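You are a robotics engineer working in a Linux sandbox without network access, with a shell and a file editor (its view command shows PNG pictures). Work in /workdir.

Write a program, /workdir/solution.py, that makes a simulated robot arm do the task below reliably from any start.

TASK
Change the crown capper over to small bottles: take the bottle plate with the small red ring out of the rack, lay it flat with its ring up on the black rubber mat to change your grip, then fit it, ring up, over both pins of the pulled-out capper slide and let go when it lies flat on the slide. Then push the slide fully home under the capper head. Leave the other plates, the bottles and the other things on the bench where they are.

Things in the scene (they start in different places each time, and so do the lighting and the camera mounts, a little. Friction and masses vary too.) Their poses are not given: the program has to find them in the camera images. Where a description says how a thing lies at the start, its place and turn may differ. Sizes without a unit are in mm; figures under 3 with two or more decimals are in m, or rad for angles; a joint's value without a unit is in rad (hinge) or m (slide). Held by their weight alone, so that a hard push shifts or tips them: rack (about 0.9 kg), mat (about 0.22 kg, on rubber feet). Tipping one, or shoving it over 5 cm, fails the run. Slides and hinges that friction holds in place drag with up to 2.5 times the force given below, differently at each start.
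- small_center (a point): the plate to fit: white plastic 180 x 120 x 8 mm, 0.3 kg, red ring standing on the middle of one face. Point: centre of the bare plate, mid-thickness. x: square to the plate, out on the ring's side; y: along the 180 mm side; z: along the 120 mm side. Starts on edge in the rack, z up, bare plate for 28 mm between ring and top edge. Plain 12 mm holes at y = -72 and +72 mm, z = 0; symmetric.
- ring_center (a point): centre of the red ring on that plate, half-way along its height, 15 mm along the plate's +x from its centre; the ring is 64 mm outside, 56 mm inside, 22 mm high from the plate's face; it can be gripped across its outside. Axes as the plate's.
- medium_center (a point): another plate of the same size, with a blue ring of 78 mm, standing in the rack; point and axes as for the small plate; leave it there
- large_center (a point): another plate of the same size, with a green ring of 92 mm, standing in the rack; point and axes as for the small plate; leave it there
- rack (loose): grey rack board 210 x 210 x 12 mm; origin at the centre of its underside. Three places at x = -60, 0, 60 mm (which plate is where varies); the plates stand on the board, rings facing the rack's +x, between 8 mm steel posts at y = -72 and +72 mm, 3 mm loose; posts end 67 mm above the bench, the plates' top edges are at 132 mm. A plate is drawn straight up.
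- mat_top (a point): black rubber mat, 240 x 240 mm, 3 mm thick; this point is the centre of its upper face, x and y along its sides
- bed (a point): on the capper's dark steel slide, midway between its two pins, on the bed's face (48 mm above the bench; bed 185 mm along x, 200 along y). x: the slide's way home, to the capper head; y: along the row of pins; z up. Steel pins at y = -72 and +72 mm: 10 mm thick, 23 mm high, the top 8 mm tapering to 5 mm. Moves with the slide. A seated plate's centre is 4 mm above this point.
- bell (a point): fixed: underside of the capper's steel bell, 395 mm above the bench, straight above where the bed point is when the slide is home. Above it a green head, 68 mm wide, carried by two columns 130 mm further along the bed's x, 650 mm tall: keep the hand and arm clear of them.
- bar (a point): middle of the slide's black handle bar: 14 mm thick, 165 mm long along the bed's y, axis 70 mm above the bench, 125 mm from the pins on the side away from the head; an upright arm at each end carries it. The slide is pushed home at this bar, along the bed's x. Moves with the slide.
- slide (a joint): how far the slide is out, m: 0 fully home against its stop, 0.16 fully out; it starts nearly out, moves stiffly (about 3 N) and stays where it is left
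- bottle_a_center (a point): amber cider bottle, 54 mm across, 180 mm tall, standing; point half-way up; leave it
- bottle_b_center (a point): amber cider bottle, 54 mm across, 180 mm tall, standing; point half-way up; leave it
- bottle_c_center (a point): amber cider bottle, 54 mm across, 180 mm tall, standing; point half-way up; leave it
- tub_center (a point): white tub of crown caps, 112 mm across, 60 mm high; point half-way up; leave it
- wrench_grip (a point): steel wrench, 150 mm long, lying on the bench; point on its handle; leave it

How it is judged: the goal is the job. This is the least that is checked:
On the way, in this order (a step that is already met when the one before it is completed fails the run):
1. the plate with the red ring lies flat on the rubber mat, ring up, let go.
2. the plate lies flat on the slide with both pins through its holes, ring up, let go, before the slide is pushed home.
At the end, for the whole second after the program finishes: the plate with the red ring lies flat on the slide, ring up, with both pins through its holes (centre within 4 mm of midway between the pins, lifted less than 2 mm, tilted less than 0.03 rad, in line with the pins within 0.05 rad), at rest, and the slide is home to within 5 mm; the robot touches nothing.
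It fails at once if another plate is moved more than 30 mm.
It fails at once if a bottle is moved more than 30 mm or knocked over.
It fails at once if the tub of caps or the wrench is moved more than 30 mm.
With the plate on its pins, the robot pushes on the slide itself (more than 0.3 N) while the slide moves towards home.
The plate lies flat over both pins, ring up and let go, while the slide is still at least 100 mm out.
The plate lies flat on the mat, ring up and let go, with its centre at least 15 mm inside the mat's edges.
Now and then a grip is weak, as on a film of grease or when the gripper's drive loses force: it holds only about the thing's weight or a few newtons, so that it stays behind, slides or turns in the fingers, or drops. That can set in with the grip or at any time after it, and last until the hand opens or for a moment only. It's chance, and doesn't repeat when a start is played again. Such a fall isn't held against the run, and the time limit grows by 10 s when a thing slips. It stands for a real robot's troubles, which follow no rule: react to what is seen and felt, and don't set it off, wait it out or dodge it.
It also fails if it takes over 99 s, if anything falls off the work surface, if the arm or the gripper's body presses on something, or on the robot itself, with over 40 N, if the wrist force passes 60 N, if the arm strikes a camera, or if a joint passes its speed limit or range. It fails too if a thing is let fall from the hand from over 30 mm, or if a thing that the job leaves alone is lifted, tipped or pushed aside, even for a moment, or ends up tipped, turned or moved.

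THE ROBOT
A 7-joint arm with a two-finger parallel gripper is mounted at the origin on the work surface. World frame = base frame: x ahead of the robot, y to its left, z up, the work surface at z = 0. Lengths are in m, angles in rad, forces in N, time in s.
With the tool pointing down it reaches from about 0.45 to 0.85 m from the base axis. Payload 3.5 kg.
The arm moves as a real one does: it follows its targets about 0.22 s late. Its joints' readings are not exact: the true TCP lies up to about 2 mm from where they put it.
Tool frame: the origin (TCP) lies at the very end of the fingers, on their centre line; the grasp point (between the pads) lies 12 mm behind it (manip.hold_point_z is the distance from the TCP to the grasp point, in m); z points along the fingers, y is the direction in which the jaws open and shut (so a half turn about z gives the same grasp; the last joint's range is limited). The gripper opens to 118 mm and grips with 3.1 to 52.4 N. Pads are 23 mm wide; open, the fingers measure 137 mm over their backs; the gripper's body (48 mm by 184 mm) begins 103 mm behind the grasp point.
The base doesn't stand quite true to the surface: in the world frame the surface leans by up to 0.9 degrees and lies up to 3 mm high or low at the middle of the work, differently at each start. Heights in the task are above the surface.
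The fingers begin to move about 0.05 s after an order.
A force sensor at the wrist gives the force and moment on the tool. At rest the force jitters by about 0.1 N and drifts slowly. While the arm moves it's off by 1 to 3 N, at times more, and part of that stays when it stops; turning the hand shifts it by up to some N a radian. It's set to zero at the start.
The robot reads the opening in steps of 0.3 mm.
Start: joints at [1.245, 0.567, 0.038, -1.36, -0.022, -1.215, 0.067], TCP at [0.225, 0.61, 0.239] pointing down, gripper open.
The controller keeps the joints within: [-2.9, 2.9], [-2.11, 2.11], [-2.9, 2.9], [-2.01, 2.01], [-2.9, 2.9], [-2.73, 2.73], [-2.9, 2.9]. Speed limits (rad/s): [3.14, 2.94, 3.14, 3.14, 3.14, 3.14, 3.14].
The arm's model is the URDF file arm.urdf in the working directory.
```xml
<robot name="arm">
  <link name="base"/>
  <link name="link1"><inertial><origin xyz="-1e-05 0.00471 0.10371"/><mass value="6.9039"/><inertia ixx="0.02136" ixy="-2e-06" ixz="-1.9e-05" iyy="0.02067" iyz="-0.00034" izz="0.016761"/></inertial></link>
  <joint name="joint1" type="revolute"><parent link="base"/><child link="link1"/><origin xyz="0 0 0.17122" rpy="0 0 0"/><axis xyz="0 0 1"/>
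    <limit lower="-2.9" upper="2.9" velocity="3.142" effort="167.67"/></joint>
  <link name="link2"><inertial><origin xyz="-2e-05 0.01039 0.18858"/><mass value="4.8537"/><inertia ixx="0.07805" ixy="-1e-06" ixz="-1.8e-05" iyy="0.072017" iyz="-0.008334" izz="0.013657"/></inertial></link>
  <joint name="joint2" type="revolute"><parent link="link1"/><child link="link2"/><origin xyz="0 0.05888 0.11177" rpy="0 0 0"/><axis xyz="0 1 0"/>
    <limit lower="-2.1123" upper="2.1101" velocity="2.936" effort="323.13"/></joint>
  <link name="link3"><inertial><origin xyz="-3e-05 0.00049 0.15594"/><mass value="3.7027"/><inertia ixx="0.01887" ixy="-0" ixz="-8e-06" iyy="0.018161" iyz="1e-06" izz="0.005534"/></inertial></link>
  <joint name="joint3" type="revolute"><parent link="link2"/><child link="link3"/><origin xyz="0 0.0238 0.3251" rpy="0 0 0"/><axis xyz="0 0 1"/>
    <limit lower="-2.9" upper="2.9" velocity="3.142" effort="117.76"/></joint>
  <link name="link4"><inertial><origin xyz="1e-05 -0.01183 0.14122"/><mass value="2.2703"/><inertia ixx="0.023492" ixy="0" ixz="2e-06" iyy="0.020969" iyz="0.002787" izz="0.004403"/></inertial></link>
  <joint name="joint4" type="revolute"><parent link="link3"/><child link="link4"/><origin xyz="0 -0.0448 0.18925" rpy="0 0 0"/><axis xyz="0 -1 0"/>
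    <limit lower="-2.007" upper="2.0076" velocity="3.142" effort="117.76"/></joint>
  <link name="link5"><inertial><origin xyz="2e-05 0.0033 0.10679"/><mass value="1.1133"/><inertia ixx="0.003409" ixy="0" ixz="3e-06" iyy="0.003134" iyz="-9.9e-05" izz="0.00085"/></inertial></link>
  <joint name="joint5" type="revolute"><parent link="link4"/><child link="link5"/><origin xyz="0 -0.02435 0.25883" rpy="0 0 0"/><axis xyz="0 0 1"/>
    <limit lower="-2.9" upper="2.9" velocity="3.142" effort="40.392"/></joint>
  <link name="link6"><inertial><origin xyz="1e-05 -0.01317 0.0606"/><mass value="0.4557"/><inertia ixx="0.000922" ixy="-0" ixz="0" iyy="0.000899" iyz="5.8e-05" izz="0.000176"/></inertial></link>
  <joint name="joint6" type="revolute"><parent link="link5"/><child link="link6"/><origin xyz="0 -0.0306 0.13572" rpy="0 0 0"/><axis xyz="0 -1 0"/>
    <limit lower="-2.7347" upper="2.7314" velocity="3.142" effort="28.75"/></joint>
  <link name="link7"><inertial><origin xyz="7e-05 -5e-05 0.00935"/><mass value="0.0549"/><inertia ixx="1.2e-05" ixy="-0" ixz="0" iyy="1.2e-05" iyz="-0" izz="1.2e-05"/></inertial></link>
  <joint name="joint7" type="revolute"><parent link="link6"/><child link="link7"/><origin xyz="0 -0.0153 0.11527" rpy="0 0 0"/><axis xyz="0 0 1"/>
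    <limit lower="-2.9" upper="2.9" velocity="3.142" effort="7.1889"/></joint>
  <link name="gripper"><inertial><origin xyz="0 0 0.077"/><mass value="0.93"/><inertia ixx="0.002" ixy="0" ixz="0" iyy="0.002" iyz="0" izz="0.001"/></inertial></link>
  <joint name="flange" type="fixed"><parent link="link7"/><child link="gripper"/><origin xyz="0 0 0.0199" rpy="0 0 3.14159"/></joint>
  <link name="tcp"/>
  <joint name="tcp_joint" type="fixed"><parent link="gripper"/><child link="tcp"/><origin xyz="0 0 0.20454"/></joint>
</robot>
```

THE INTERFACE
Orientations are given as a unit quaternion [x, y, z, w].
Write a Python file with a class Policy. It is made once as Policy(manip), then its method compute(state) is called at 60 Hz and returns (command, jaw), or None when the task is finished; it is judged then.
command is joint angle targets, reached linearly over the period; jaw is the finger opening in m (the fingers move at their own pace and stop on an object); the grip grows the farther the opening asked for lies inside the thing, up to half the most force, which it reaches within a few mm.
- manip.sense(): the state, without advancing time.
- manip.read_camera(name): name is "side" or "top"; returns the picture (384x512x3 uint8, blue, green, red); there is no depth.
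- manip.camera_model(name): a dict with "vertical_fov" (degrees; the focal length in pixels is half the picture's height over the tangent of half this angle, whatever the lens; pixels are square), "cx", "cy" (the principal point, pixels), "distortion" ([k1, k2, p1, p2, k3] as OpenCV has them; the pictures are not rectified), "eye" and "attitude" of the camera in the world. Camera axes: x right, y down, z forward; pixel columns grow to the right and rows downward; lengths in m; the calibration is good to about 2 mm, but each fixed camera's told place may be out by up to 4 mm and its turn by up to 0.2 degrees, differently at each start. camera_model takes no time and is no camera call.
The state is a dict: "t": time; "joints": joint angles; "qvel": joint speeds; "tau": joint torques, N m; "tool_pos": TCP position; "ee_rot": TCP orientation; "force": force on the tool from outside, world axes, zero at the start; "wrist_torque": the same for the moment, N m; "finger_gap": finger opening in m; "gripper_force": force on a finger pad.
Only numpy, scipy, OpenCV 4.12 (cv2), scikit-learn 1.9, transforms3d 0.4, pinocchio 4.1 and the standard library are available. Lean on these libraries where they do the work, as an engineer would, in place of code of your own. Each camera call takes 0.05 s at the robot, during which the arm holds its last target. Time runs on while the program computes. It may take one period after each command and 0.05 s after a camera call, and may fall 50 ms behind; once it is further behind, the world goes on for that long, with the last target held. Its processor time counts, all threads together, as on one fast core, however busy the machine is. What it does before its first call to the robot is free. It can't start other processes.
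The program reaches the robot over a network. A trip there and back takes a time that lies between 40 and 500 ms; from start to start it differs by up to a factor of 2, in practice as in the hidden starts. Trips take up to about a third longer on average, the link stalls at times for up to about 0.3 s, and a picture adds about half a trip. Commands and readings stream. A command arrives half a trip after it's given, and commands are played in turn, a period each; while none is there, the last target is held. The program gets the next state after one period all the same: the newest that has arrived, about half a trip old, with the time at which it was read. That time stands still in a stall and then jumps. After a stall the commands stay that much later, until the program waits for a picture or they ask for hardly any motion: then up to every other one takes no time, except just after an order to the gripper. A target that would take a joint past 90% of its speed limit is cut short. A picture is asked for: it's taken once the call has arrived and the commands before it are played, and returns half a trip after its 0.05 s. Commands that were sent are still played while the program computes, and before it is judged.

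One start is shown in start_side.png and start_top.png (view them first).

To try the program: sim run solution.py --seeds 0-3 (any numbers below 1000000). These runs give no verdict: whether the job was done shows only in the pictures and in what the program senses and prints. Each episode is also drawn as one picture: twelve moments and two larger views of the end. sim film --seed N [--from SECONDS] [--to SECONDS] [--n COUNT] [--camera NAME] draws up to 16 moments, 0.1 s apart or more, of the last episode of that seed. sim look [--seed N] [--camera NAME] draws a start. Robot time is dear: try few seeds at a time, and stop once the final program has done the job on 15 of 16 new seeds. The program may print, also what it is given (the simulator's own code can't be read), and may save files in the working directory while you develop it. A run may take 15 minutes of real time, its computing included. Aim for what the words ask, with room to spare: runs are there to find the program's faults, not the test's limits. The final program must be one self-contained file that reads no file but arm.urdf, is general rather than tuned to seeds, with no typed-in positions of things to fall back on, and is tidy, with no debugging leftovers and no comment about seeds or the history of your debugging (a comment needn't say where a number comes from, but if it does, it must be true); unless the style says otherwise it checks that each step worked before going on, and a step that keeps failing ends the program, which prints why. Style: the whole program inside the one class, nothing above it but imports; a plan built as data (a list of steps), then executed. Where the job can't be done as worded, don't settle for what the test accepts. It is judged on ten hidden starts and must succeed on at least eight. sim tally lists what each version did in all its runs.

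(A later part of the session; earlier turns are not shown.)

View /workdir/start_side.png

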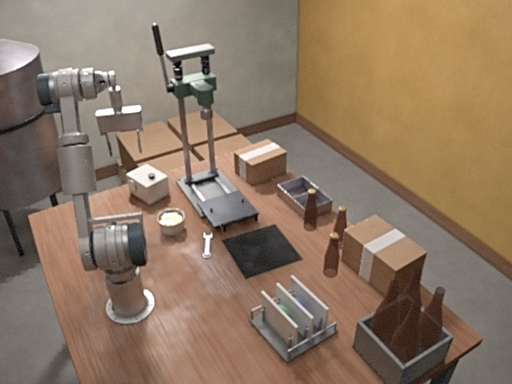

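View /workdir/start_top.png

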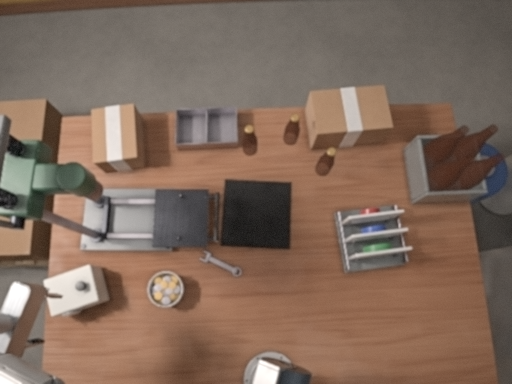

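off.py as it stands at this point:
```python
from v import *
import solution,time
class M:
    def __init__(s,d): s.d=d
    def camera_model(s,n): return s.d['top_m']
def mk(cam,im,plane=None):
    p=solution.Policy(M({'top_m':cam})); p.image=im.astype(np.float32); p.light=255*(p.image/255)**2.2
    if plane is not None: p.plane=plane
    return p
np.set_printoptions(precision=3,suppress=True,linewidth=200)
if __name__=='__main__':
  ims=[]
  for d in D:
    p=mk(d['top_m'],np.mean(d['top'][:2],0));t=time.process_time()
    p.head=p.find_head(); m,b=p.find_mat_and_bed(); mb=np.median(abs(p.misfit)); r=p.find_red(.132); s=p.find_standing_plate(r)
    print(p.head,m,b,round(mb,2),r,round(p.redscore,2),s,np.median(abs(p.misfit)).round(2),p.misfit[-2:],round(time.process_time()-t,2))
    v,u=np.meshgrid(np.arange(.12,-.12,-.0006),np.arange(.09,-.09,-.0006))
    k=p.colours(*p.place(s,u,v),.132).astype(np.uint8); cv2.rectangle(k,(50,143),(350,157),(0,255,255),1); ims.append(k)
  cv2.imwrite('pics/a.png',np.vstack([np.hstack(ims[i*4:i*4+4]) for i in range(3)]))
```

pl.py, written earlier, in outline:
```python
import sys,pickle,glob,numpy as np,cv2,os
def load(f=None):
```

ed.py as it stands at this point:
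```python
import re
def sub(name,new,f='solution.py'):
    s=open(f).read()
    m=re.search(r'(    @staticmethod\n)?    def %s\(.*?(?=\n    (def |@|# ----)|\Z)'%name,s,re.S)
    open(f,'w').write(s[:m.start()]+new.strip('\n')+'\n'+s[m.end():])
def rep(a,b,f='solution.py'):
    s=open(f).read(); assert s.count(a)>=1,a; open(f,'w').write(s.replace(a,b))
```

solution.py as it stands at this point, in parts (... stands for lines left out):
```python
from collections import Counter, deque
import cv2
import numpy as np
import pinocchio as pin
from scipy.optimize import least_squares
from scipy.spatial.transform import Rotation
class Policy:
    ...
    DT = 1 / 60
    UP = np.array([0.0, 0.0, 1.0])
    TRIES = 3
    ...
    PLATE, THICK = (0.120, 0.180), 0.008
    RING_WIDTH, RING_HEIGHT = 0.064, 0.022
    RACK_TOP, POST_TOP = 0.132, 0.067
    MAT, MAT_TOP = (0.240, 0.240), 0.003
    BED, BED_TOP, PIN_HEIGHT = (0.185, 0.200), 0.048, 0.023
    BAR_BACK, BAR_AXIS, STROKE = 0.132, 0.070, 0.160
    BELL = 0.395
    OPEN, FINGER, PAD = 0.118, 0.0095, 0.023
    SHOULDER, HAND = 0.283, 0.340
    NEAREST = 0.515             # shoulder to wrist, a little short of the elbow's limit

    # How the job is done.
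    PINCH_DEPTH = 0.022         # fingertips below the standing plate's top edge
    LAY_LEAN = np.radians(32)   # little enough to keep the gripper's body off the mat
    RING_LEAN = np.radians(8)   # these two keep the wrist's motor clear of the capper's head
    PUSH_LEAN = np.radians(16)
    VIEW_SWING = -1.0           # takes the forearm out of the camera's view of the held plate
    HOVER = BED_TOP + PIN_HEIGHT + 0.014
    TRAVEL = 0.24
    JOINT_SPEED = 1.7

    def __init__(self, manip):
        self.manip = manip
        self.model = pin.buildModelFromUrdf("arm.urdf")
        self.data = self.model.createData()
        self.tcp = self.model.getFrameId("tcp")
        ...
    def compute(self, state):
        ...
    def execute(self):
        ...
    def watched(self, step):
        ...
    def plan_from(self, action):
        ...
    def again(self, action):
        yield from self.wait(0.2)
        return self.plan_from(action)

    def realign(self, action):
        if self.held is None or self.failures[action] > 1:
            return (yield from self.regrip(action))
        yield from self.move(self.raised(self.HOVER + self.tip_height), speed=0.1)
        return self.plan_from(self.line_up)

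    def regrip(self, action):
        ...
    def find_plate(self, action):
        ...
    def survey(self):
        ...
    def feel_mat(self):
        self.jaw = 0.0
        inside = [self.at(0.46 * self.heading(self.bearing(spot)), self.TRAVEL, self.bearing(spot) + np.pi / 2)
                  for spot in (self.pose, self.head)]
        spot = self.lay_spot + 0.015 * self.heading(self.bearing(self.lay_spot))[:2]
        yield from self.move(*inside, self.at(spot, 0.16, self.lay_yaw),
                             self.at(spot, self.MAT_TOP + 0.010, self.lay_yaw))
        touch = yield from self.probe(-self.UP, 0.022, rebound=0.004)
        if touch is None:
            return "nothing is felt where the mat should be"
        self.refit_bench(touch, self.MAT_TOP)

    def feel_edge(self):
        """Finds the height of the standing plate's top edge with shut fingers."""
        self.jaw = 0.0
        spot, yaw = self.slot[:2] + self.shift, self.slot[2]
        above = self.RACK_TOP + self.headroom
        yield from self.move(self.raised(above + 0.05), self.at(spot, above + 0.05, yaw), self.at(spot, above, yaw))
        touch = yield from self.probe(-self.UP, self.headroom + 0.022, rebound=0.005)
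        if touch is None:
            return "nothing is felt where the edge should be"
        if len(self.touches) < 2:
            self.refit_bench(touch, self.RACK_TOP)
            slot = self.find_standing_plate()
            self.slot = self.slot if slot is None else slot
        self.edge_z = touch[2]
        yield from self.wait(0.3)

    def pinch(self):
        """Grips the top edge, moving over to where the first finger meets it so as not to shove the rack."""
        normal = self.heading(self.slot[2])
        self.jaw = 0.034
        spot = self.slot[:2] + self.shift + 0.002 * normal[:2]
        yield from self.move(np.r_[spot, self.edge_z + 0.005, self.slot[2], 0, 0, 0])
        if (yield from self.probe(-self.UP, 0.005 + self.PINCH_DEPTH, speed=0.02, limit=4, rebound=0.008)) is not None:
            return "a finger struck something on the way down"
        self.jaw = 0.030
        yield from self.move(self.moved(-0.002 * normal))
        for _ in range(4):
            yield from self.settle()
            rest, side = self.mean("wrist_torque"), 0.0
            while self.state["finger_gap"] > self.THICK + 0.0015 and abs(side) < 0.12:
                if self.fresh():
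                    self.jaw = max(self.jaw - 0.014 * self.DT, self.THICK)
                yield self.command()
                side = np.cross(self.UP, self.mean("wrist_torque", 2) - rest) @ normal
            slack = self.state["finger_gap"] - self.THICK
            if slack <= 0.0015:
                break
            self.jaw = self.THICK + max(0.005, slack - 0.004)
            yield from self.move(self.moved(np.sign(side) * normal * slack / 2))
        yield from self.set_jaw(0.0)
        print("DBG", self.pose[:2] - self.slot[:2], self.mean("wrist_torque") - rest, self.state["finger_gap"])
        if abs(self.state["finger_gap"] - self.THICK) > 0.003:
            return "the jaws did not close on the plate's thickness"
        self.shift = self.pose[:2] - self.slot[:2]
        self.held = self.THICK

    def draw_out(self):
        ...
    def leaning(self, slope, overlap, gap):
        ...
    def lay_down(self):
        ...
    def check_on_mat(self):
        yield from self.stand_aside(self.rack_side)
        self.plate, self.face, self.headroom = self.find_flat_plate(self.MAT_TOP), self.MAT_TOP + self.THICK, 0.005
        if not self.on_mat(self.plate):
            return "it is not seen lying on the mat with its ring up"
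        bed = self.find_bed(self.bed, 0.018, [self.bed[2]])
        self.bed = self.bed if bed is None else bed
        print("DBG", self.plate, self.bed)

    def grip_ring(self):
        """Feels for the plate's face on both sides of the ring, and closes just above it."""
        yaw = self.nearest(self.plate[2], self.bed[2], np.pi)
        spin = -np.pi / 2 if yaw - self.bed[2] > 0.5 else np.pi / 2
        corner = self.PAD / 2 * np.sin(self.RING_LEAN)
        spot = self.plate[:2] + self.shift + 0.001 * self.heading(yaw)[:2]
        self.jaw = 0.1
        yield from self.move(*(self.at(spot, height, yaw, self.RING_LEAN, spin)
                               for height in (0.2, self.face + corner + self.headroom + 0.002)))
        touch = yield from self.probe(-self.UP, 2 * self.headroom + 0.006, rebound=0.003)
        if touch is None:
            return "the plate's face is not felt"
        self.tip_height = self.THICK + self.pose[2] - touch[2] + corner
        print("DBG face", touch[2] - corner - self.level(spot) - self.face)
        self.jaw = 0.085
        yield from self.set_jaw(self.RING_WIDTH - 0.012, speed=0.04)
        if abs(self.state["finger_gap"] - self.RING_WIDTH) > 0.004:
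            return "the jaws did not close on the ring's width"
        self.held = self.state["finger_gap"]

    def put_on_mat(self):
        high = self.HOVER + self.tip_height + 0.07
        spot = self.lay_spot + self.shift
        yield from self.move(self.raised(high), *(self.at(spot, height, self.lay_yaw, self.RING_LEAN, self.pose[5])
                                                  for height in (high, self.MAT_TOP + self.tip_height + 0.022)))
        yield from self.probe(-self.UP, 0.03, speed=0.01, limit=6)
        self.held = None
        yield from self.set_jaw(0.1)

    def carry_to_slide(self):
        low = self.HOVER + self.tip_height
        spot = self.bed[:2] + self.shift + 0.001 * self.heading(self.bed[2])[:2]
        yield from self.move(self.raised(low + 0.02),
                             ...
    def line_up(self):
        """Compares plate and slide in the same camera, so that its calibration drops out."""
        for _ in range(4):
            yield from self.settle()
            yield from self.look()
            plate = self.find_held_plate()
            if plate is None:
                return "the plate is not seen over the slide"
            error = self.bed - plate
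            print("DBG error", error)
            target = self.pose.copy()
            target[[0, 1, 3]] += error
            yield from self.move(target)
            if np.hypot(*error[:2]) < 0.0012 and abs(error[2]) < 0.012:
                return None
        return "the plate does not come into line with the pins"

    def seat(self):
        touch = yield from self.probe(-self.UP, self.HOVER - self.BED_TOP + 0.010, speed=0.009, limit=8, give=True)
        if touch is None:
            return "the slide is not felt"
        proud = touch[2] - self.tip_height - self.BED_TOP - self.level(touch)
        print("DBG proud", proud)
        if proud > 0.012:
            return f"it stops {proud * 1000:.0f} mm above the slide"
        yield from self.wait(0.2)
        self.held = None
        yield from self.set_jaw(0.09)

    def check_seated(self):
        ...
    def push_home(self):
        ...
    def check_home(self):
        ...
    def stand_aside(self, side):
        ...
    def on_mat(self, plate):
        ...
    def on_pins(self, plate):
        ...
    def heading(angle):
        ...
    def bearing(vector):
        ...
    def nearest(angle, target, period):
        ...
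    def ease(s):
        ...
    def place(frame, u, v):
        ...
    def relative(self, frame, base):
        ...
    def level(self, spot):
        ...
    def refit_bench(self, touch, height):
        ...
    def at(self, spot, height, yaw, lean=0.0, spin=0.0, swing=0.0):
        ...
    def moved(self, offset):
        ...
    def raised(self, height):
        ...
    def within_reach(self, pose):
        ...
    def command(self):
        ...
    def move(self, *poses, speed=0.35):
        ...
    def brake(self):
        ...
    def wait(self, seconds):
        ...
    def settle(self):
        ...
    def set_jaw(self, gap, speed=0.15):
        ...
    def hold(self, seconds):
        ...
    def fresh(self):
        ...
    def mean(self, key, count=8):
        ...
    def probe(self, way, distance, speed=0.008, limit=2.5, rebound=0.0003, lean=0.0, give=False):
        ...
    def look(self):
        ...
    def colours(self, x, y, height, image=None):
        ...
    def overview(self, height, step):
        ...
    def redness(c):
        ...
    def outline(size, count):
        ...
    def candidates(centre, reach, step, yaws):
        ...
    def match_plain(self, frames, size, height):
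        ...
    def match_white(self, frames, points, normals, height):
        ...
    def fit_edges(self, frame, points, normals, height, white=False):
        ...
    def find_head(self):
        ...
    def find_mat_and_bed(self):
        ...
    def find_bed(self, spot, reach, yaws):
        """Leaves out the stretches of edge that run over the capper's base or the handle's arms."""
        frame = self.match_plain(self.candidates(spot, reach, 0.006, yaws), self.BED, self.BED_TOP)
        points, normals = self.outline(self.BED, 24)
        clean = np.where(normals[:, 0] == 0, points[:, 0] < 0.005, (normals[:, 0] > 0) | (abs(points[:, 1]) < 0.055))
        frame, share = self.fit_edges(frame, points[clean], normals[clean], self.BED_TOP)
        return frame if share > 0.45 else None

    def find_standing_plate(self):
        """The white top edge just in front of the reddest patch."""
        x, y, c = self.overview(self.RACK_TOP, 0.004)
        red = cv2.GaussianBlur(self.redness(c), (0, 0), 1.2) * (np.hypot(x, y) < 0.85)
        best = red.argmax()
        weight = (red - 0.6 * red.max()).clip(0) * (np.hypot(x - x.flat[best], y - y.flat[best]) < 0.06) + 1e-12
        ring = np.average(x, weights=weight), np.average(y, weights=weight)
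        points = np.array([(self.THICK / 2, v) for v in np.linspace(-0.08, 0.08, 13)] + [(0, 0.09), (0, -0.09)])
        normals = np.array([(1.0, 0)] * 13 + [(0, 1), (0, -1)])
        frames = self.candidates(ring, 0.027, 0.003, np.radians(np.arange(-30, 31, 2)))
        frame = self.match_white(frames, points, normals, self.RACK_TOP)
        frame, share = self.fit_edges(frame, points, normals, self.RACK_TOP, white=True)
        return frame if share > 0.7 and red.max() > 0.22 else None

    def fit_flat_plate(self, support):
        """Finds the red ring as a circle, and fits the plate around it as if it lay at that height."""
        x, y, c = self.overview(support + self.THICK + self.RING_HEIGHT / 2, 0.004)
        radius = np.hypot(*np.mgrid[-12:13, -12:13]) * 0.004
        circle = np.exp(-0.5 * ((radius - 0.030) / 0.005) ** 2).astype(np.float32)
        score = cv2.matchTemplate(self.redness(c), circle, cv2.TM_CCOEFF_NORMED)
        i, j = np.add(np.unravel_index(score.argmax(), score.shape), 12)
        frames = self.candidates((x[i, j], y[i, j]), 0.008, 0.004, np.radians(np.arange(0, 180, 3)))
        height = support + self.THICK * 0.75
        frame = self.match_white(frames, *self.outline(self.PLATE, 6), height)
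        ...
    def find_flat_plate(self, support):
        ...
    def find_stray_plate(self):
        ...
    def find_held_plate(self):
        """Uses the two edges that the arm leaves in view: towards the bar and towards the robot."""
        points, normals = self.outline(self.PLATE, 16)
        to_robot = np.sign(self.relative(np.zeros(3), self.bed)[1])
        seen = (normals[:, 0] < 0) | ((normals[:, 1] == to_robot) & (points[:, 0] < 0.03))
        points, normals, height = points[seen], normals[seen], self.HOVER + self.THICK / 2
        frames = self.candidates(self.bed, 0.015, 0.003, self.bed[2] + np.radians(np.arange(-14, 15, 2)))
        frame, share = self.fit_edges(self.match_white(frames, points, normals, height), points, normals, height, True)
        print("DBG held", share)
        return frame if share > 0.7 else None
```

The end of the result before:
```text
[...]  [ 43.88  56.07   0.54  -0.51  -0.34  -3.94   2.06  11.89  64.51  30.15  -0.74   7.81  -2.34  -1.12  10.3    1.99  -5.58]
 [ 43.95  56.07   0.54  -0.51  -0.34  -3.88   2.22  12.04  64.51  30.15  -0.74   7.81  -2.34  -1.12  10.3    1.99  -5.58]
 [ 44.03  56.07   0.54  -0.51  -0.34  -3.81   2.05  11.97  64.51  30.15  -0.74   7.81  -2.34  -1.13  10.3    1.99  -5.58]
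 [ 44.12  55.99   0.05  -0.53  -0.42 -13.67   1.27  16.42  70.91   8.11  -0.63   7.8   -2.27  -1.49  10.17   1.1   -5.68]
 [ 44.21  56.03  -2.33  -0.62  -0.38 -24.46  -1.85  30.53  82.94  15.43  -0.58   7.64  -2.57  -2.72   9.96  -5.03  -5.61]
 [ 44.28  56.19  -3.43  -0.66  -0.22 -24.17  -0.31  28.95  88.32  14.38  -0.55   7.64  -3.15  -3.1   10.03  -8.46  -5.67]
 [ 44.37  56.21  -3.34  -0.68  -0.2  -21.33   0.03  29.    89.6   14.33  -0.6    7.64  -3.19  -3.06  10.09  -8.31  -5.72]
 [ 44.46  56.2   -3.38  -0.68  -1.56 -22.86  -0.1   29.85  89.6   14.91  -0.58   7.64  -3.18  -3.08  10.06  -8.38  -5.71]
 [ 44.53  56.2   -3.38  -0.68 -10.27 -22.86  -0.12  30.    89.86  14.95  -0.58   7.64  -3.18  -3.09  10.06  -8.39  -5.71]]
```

```bash
cd /workdir; cat > off3.py <<'E'
from off import *
from pl import load
d=load(); 
L=[mk(d['cam'],d['I'][0][1])]+[mk(x['top_m'],np.mean(x['top'][:2],0)) for x in D[:11]]
ims=[]
for p in L:
    s=p.find_standing_plate(); print(s,p.dbg[1][-2:],p.dbg[2][-2:])
    v,u=np.meshgrid(np.arange(.12,-.12,-.0006),np.arange(.045,-.045,-.0006))
    k=p.colours(*p.place(s,u,v),.132).astype(np.uint8); cv2.rectangle(k,(50,68),(350,82),(0,255,255),1); ims.append(k)
cv2.imwrite('pics/a.png',np.vstack([np.hstack(ims[i*3:i*3+3]) for i in range(4)]))
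for f in sorted(glob.glob('logs/*')):
  d=load(f)
  for t,im,pl,pose in d['I']:
    p=mk(d['cam'],im,pl); fr,sh=p.fit_flat_plate(.003 if t<33 else .048)
    if sh>.8: print(t,fr,np.median(p.dbg[1].reshape(4,16),1))
E
python3 off3.py | grep -v DBG
```

View /workdir/pics/a.png

```text
[ 0.392 -0.375  0.02 ] [3.4   0.294] [39.328 29.94 ]
[ 0.529 -0.333  0.001] [-4.005 -0.25 ] [79.73  96.874]
[ 0.41  -0.312 -0.029] [-1.419 -0.705] [68.127 86.391]
[ 0.546 -0.33  -0.149] [-0.673 -1.485] [85.849 67.704]
[ 0.541 -0.326  0.087] [-0.523 -1.91 ] [82.82  97.033]
[ 0.538 -0.355 -0.059] [-0.388 -2.58 ] [70.405 85.067]
[ 0.506 -0.319  0.156] [-0.322 -3.101] [70.842 68.983]
[ 0.495 -0.318  0.111] [-4.726 -0.212] [11.892 50.967]
[ 0.479 -0.397  0.173] [-2.334 -0.428] [48.714 91.482]
[ 0.515 -0.35  -0.17 ] [-0.245 -4.084] [80.52  84.454]
[ 0.51  -0.325 -0.078] [-0.228 -4.395] [72.952 72.846]
[ 0.61  -0.32   0.137] [-3.552 -0.282] [60.299 73.715]
31.6 [ 0.53  -0.014  1.647] [-0.818 -0.929 -0.625 -1.689]
30.0417 [ 0.531 -0.014  1.644] [-0.888 -0.858 -1.659 -0.587]
46.2417 [0.529 0.286 1.459] [-1.368 -0.805 -1.001 -0.87 ]
61.575 [0.547 0.441 1.461] [-1.059 -0.729 -0.76  -1.803]
28.6333 [ 0.564 -0.033  1.572] [-0.786 -0.707 -0.891 -1.131]
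47.3583 [0.528 0.327 1.58 ] [-0.676 -0.711 -0.801 -0.748]
62.0667 [0.527 0.479 1.58 ] [-0.375 -0.238 -0.67  -0.548]
```

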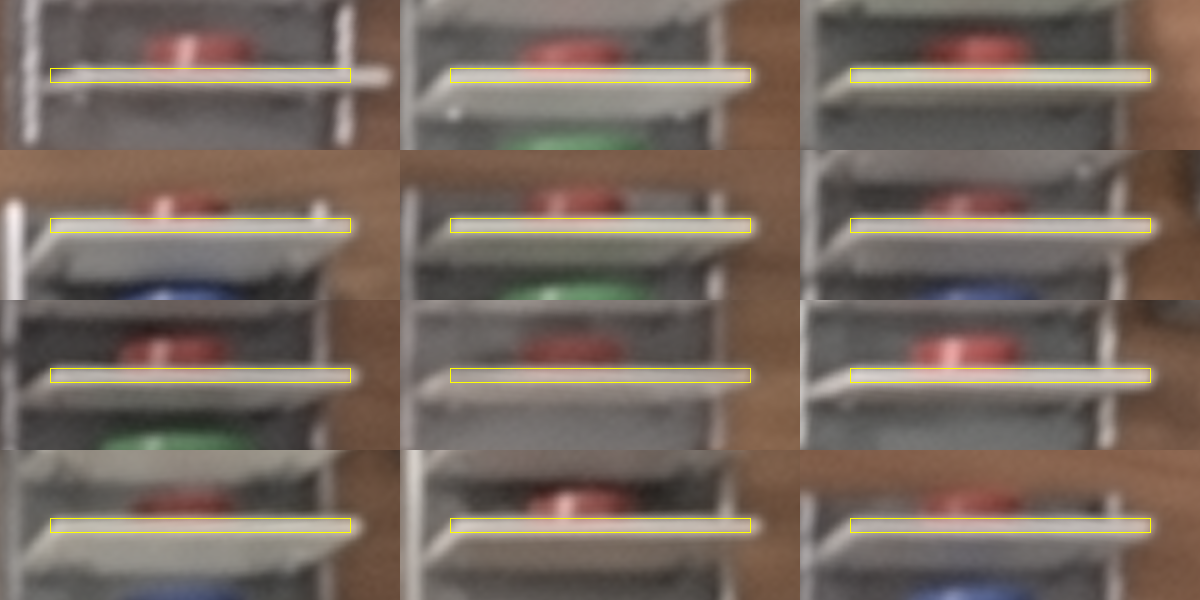

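```bash
cd /workdir; python3 - <<'E'
from ed import *
sub('find_standing_plate','''
    def find_standing_plate(self):
        """The white top edge just in front of the reddest patch; of its ends only the far one shows clearly."""
        x, y, c = self.overview(self.RACK_TOP - 0.032, 0.004)
        red = cv2.GaussianBlur(self.redness(c), (0, 0), 1.2) * (np.hypot(x, y) < 0.85)
        best = red.argmax()
        weight = (red - 0.6 * red.max()).clip(0) * (np.hypot(x - x.flat[best], y - y.flat[best]) < 0.06) + 1e-12
        ring = np.array([np.average(x, weights=weight), np.average(y, weights=weight), 0])
        far = np.sign(ring[1] - self.camera["eye"][1])
        points = np.array([(self.THICK / 2, v) for v in np.linspace(-0.08, 0.08, 13)] + [(0, far * self.PLATE[1] / 2)])
        normals = np.array([(1.0, 0)] * 13 + [(0, far)])
        frames = np.array([[ring - back * self.heading(yaw) + side * self.heading(yaw + np.pi / 2) + yaw * self.UP]
                           for back in np.arange(0.006, 0.032, 0.002) for side in (-0.005, 0, 0.005)
                           for yaw in np.radians(np.arange(-30, 31, 2))])
        frame = self.match_white(frames, points, normals, self.RACK_TOP)
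        frame, share = self.fit_edges(frame, points, normals, self.RACK_TOP, white=True)
        print("DBG standing", self.relative(ring, frame)[:2], share, red.max())
        return frame if share > 0.7 and red.max() > 0.22 else None
''')
sub('grip_ring','''
    def grip_ring(self):
        """Closes on the ring just above the plate's face, first feeling for the face if its height is in doubt."""
        yaw = self.nearest(self.plate[2], self.bed[2], np.pi)
        spin = -np.pi / 2 if yaw - self.bed[2] > 0.5 else np.pi / 2
        corner = self.PAD / 2 * np.sin(self.RING_LEAN)
        spot = self.plate[:2] + self.shift + 0.001 * self.heading(yaw)[:2]
        face = self.face + self.level(spot)
        self.jaw = 0.1
        yield from self.move(*(self.at(spot, height, yaw, self.RING_LEAN, spin)
                               for height in (0.2, self.face + self.RING_HEIGHT + 0.004)))
        if self.headroom:
            touch = yield from self.probe(-self.UP, self.RING_HEIGHT + self.headroom, speed=0.01, rebound=0.015)
            if touch is None:
                return "the plate's face is not felt"
            face = touch[2] - corner
        drop = self.pose[2] - (face + self.TIP_HEIGHT - self.THICK)
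        if (yield from self.probe(-self.UP, drop, speed=0.016, limit=4, rebound=0.015)) is not None:
            return "a finger struck something on the way down"
        self.jaw = 0.085
        yield from self.set_jaw(self.RING_WIDTH - 0.012, speed=0.04)
        if abs(self.state["finger_gap"] - self.RING_WIDTH) > 0.004:
            return "the jaws did not close on the ring's width"
        self.held = self.state["finger_gap"]
''')
rep('self.tip_height','self.TIP_HEIGHT')
rep("    LAY_LEAN = np","    TIP_HEIGHT = 0.013          # fingertips above the underside of the plate held by its ring\n    LAY_LEAN = np")
rep('self.MAT_TOP + self.THICK, 0.005','self.MAT_TOP + self.THICK, 0.0')
rep('''        yield from self.probe(-self.UP, 0.03, speed=0.01, limit=6)
        self.held = None
        yield from self.set_jaw(0.1)
''','''        yield from self.probe(-self.UP, 0.03, speed=0.01, limit=6)
        yield from self.let_go()

    def let_go(self):
        self.held = None
        yield from self.set_jaw(self.RING_WIDTH + 0.008)
        self.jaw = 0.09
''')
rep('''        yield from self.wait(0.2)
        self.held = None
        yield from self.set_jaw(0.09)
''','''        yield from self.wait(0.2)
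        print("DBG seatpos", self.state["tool_pos"] - self.lined, self.mean("force"))
        yield from self.let_go()
''')
rep('''        self.jaw = 0.09
''','')
rep('''            target = self.pose.copy()
            target[[0, 1, 3]] += error
''','''            target = np.r_[self.state["tool_pos"][:2] + error[:2], self.pose[2], self.pose[3] + error[2], self.pose[4:]]
            self.lined = target[:3]  # DBG
''')
rep('''            if np.hypot(*error[:2]) < 0.0012 and abs(error[2]) < 0.012:''','''            if np.hypot(*error[:2]) < 0.002 and abs(error[2]) < 0.02:''')
rep('''        touch = yield from self.probe(-self.UP, 0.022, rebound=0.004)''','''        touch = yield from self.probe(-self.UP, 0.022, rebound=0.008)''')
rep('''self.headroom + 0.022, rebound=0.005)''','''self.headroom + 0.022, rebound=0.004)''')
rep('''        self.edge_z = touch[2]
        yield from self.wait(0.3)
''','''        self.edge_z = touch[2]
        yield from self.move(self.moved(0.010 * self.UP))
        yield from self.hold(0.2)
''')
rep('''self.edge_z + 0.005, self.slot[2], 0, 0, 0])
        if (yield from self.probe(-self.UP, 0.005 +''','''self.edge_z + 0.006, self.slot[2], 0, 0, 0])
        if (yield from self.probe(-self.UP, 0.006 +''')
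rep('''        points, normals = self.outline(self.PLATE, 16)
        to_robot''','''        points, normals = self.outline(np.add(self.PLATE, 2 * self.GLARE), 16)
        to_robot''')
rep('self.HOVER + self.THICK / 2','self.HOVER + self.THICK * 0.75')
rep('''    TRAVEL = 0.24
''','''    GLARE = 0.0008              # the white plate's edges look this much farther out than they are
    TRAVEL = 0.24
''')
E
python3 off3.py | grep -v "DBG ring" | head -24; cat solution.py devtail.py > dev.py; sim run dev.py --seeds 21-24
```

View /workdir/pics/a.png

```text
DBG standing [0.018 0.006] 1.0 0.43732965
[ 0.392 -0.398  0.019] [-0.105 -0.   ] [111.544  74.708]
DBG standing [0.02  0.004] 1.0 0.4509108
[ 0.529 -0.333  0.001] [-0.357  0.   ] [127.101  95.875]
DBG standing [0.019 0.004] 1.0 0.4994586
[ 0.41  -0.312 -0.029] [0.033 0.   ] [149.504  84.823]
DBG standing [ 0.021 -0.   ] 0.9285714285714286 0.3112293
[ 0.546 -0.332 -0.15 ] [ 0.006 -0.   ] [129.469  68.747]
DBG standing [0.021 0.001] 1.0 0.40200087
[ 0.541 -0.328  0.087] [0.059 0.   ] [139.318  96.512]
DBG standing [0.021 0.004] 1.0 0.38635907
[ 0.538 -0.357 -0.06 ] [ 0.158 -0.   ] [123.31   86.114]
DBG standing [0.021 0.003] 1.0 0.4903637
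[ 0.506 -0.322  0.156] [-0.413 -0.   ] [120.806  68.926]
DBG standing [0.019 0.007] 1.0 0.40800357
[ 0.495 -0.319  0.111] [ 0.041 -0.   ] [71.573 51.239]
DBG standing [0.019 0.001] 1.0 0.5341551
[ 0.479 -0.397  0.173] [-0.106  0.   ] [152.193  90.244]
DBG standing [0.021 0.001] 1.0 0.34519166
[ 0.514 -0.355 -0.171] [ 0.208 -0.   ] [110.953  86.927]
DBG standing [ 0.022 -0.003] 1.0 0.41966727
[ 0.51  -0.33  -0.079] [-0.006 -0.   ] [145.826  73.5  ]
DBG standing [0.02  0.005] 1.0 0.38880837
[ 0.61  -0.32   0.137] [-0.139  0.   ] [92.407 73.791]
seed 21: ran (66.98 s, 0.12 s of it while the program computed)
  peaks (forces smoothed over 0.04 s; joint_speed as a share of its limit): {'wrist_N': 20.68, 'joint_speed': 0.54}
  printed:
      0.0 s: survey the bench
    DBG standing [0.0189 0.0035] 1.0 0.39107522
    DBG [0.55  0.535] [ 0.5763 -0.0176 -0.0057] [0.4889 0.1951 1.5716] [ 0.5784 -0.316   0.134 ] [0.5765 0.0074]
      0.4 s: feel the mat
    DBG touch [0.5915 0.0077 0.0027]
      5.5 s: feel the plate's edge
    DBG touch [ 0.5784 -0.316   0.005 ]
    DBG standing [0.0187 0.0026] 1.0 0.3977427
     10.4 s: pinch the plate
    DBG [-0.0014 -0.0002] [-0.2779  1.0674  0.0357] 0.008192
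     17.0 s: draw it out
     20.6 s: lay it on the mat
    DBG slid 0.0009071140960729981 False
     27.6 s: check it on the mat
    DBG ring 0.003 0.8905918 1.0
    DBG [0.5859 0.0127 1.5553] [0.4902 0.1945 1.55  ]
     29.7 s: grip the ring
     35.6 s: carry it to the slide
     37.5 s: line it up
    DBG held 1.0
    DBG error [-0.0025 -0.0008  0.0038]
    DBG held 1.0
    DBG error [0.0003 0.0001 0.0016]
     39.8 s: lower it over the pins
    DBG proud 0.026014850594572377
     41.7 s: could not lower it over the pins: it stops 26 mm above the slide
     42.1 s: line it up
    DBG held 1.0
    DBG error [-0.0005  0.0006  0.0009]
     43.7 s: lower it over the pins
    DBG proud 0.024883939926366977
     45.8 s: could not lower it over the pins: it stops 25 mm above the slide
     45.8 s: put it on the mat
     51.7 s: check it on the mat
    DBG ring 0.003 0.8075882 1.0
    DBG [0.5767 0.0067 1.5674] [0.4904 0.1948 1.55  ]
     53.9 s: grip the ring
     59.2 s: carry it to the slide
     61.0 s: line it up
    DBG held 1.0
    DBG error [-0.0027 -0.0006  0.0037]
    DBG held 1.0
    DBG error [0.0004 0.0002 0.0016]
     63.6 s: lower it over the pins
    DBG proud 0.025767364396338227
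     65.5 s: could not lower it over the pins: it stops 26 mm above the slide
    Giving up.
    logs/219149010.pkl
seed 22: ran (77.61 s, 0.12 s of it while the program computed)
  peaks (forces smoothed over 0.04 s; joint_speed as a share of its limit): {'wrist_N': 50.48, 'joint_speed': 0.54}
  printed:
      0.0 s: survey the bench
    DBG standing [0.0208 0.0055] 1.0 0.47721186
    DBG [0.55  0.505] [0.5153 0.0362 0.0339] [0.571  0.2276 1.7126] [ 0.4972 -0.3727  0.0365] [0.5153 0.0362]
      0.4 s: feel the mat
    DBG touch [0.5302 0.0372 0.    ]
      6.0 s: feel the plate's edge
    DBG touch [ 0.4972 -0.3727  0.0018]
    DBG standing [0.0208 0.0051] 1.0 0.47744733
     11.1 s: pinch the plate
    DBG [0. 0.] [ 0.0826 -0.2261  0.0625] 0.007936
     16.4 s: draw it out
     20.1 s: lay it on the mat
    DBG slid 0.016 False
     26.3 s: check it on the mat
    DBG ring 0.003 0.9101362 0.46875
     28.3 s: could not check it on the mat: it is not seen lying on the mat with its ring up
    DBG ring 0.003 0.913209 0.5625
    DBG ring 0.056 0.8531737 0.796875
    DBG ring 0.048 0.8770817 0.75
     29.2 s: grip the stray plate
     37.2 s: put it on the mat
     43.3 s: check it on the mat
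    DBG ring 0.003 0.8618023 0.796875
    DBG [0.5128 0.0435 1.5463] [0.5689 0.2468 1.7075]
     45.4 s: grip the ring
     50.5 s: carry it to the slide
     52.4 s: line it up
    DBG held 1.0
    DBG error [ 0.0015  0.0005 -0.006 ]
     53.7 s: lower it over the pins
    DBG proud -0.001091387914045483
    DBG seatpos [ 0.0006 -0.0003 -0.0382] [-3.7331  1.1311 14.3673]
     59.3 s: check it on the pins
    DBG ring 0.048 0.90234244 0.78125
    DBG seated [0.5693 0.2463 1.7059] [0.5689 0.2468 1.7075]
     61.9 s: push the slide home
    DBG travel 0.16549889095978285
     73.8 s: check the slide
    DBG ring 0.048 0.86318 0.8125
    DBG home 0.15833812266157968 -0.0033683720537886555 -0.0075237585675924645
    Done: the plate is on its pins and the slide is home.
    logs/219182211.pkl
seed 23: ran (61.75 s, 0.13 s of it while the program computed)
  peaks (forces smoothed over 0.04 s; joint_speed as a share of its limit): {'wrist_N': 26.31, 'joint_speed': 0.54}
  printed:
      0.0 s: survey the bench
    DBG standing [0.0195 0.0052] 1.0 0.36136428
    DBG [0.57  0.535] [ 0.5672 -0.0314 -0.0988] [0.5293 0.255  1.443 ] [ 0.5758 -0.3285  0.1139] [ 0.5697 -0.0065]
      0.4 s: feel the mat
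    DBG touch [ 0.5847 -0.0067  0.0049]
      5.2 s: feel the plate's edge
    DBG touch [ 0.5758 -0.3286  0.0071]
    DBG standing [0.0196 0.0048] 1.0 0.35808432
     10.2 s: pinch the plate
    DBG [0. 0.] [ 0.082  -0.2033  0.0358] 0.007936
     15.8 s: draw it out
     19.3 s: lay it on the mat
    DBG slid 0.0 False
     26.5 s: check it on the mat
    DBG ring 0.003 0.8814501 0.96875
    DBG [ 0.5659 -0.0089  1.453 ] [0.5284 0.2545 1.4466]
     28.5 s: grip the ring
     34.4 s: carry it to the slide
     36.3 s: line it up
    DBG held 1.0
    DBG error [-0.0015 -0.0007 -0.006 ]
     37.5 s: lower it over the pins
    DBG proud 0.0015252182762733242
    DBG seatpos [ 0.0004  0.0001 -0.0358] [-5.876   0.4752 24.2367]
     42.9 s: check it on the pins
    DBG ring 0.048 0.8964175 1.0
    DBG seated [0.5285 0.2541 1.4554] [0.5284 0.2545 1.4466]
     45.7 s: push the slide home
    DBG travel 0.16202450681213262
     57.6 s: check the slide
    DBG ring 0.048 0.8166228 0.96875
    DBG home 0.1538592543443806 0.0010097352399087989 0.0151703314559688
    Done: the plate is on its pins and the slide is home.
    logs/219141807.pkl
seed 24: ran (64.99 s, 0.12 s of it while the program computed)
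  peaks (forces smoothed over 0.04 s; joint_speed as a share of its limit): {'wrist_N': 19.65, 'joint_speed': 0.54}
  printed:
      0.0 s: survey the bench
    DBG standing [0.0192 0.0004] 1.0 0.48078078
    DBG [0.525 0.59 ] [ 0.5616 -0.0348  0.0428] [0.5154 0.3167 1.5814] [ 0.5193 -0.3132  0.1516] [ 0.5605 -0.0098]
      0.3 s: feel the mat
    DBG touch [ 0.5755 -0.01    0.002 ]
      5.6 s: feel the plate's edge
    DBG touch [ 0.5194 -0.313  -0.0024]
    DBG standing [0.0192 0.0011] 1.0 0.479713
     11.2 s: pinch the plate
    DBG [0. 0.] [ 0.3036 -0.9462  0.03  ] 0.007936
     16.4 s: draw it out
     20.1 s: lay it on the mat
    DBG slid 0.0024265404285347524 False
     27.1 s: check it on the mat
    DBG ring 0.003 0.84991777 1.0
    DBG [ 0.5617 -0.0018  1.5951] [0.5145 0.3152 1.5791]
     29.1 s: grip the ring
     34.9 s: carry it to the slide
     36.8 s: line it up
    DBG held 1.0
    DBG error [ 0.004   0.0008 -0.0035]
    DBG held 1.0
    DBG error [-0.0004  0.0001 -0.0009]
     39.4 s: lower it over the pins
    DBG proud -0.0013473983387538545
    DBG seatpos [ 0.001   0.0002 -0.0384] [-4.0734  2.7271 16.9115]
     44.9 s: check it on the pins
    DBG ring 0.048 0.8923114 1.0
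    DBG seated [0.5148 0.3153 1.5763] [0.5145 0.3152 1.5791]
     47.8 s: push the slide home
    DBG travel 0.15233875554896606
     60.8 s: check the slide
    DBG ring 0.048 0.86496186 1.0
    DBG home 0.1520097639185457 -0.0009523419160419383 -0.0009162402485318744
    Done: the plate is on its pins and the slide is home.
    logs/219138137.pkl
seed 21 drawn, picture: /workdir/pics/film_19_21.png
seed 22 drawn, picture: /workdir/pics/film_19_22.png
seed 23 drawn, picture: /workdir/pics/film_19_23.png
seed 24 drawn, picture: /workdir/pics/film_19_24.png
4 run
```

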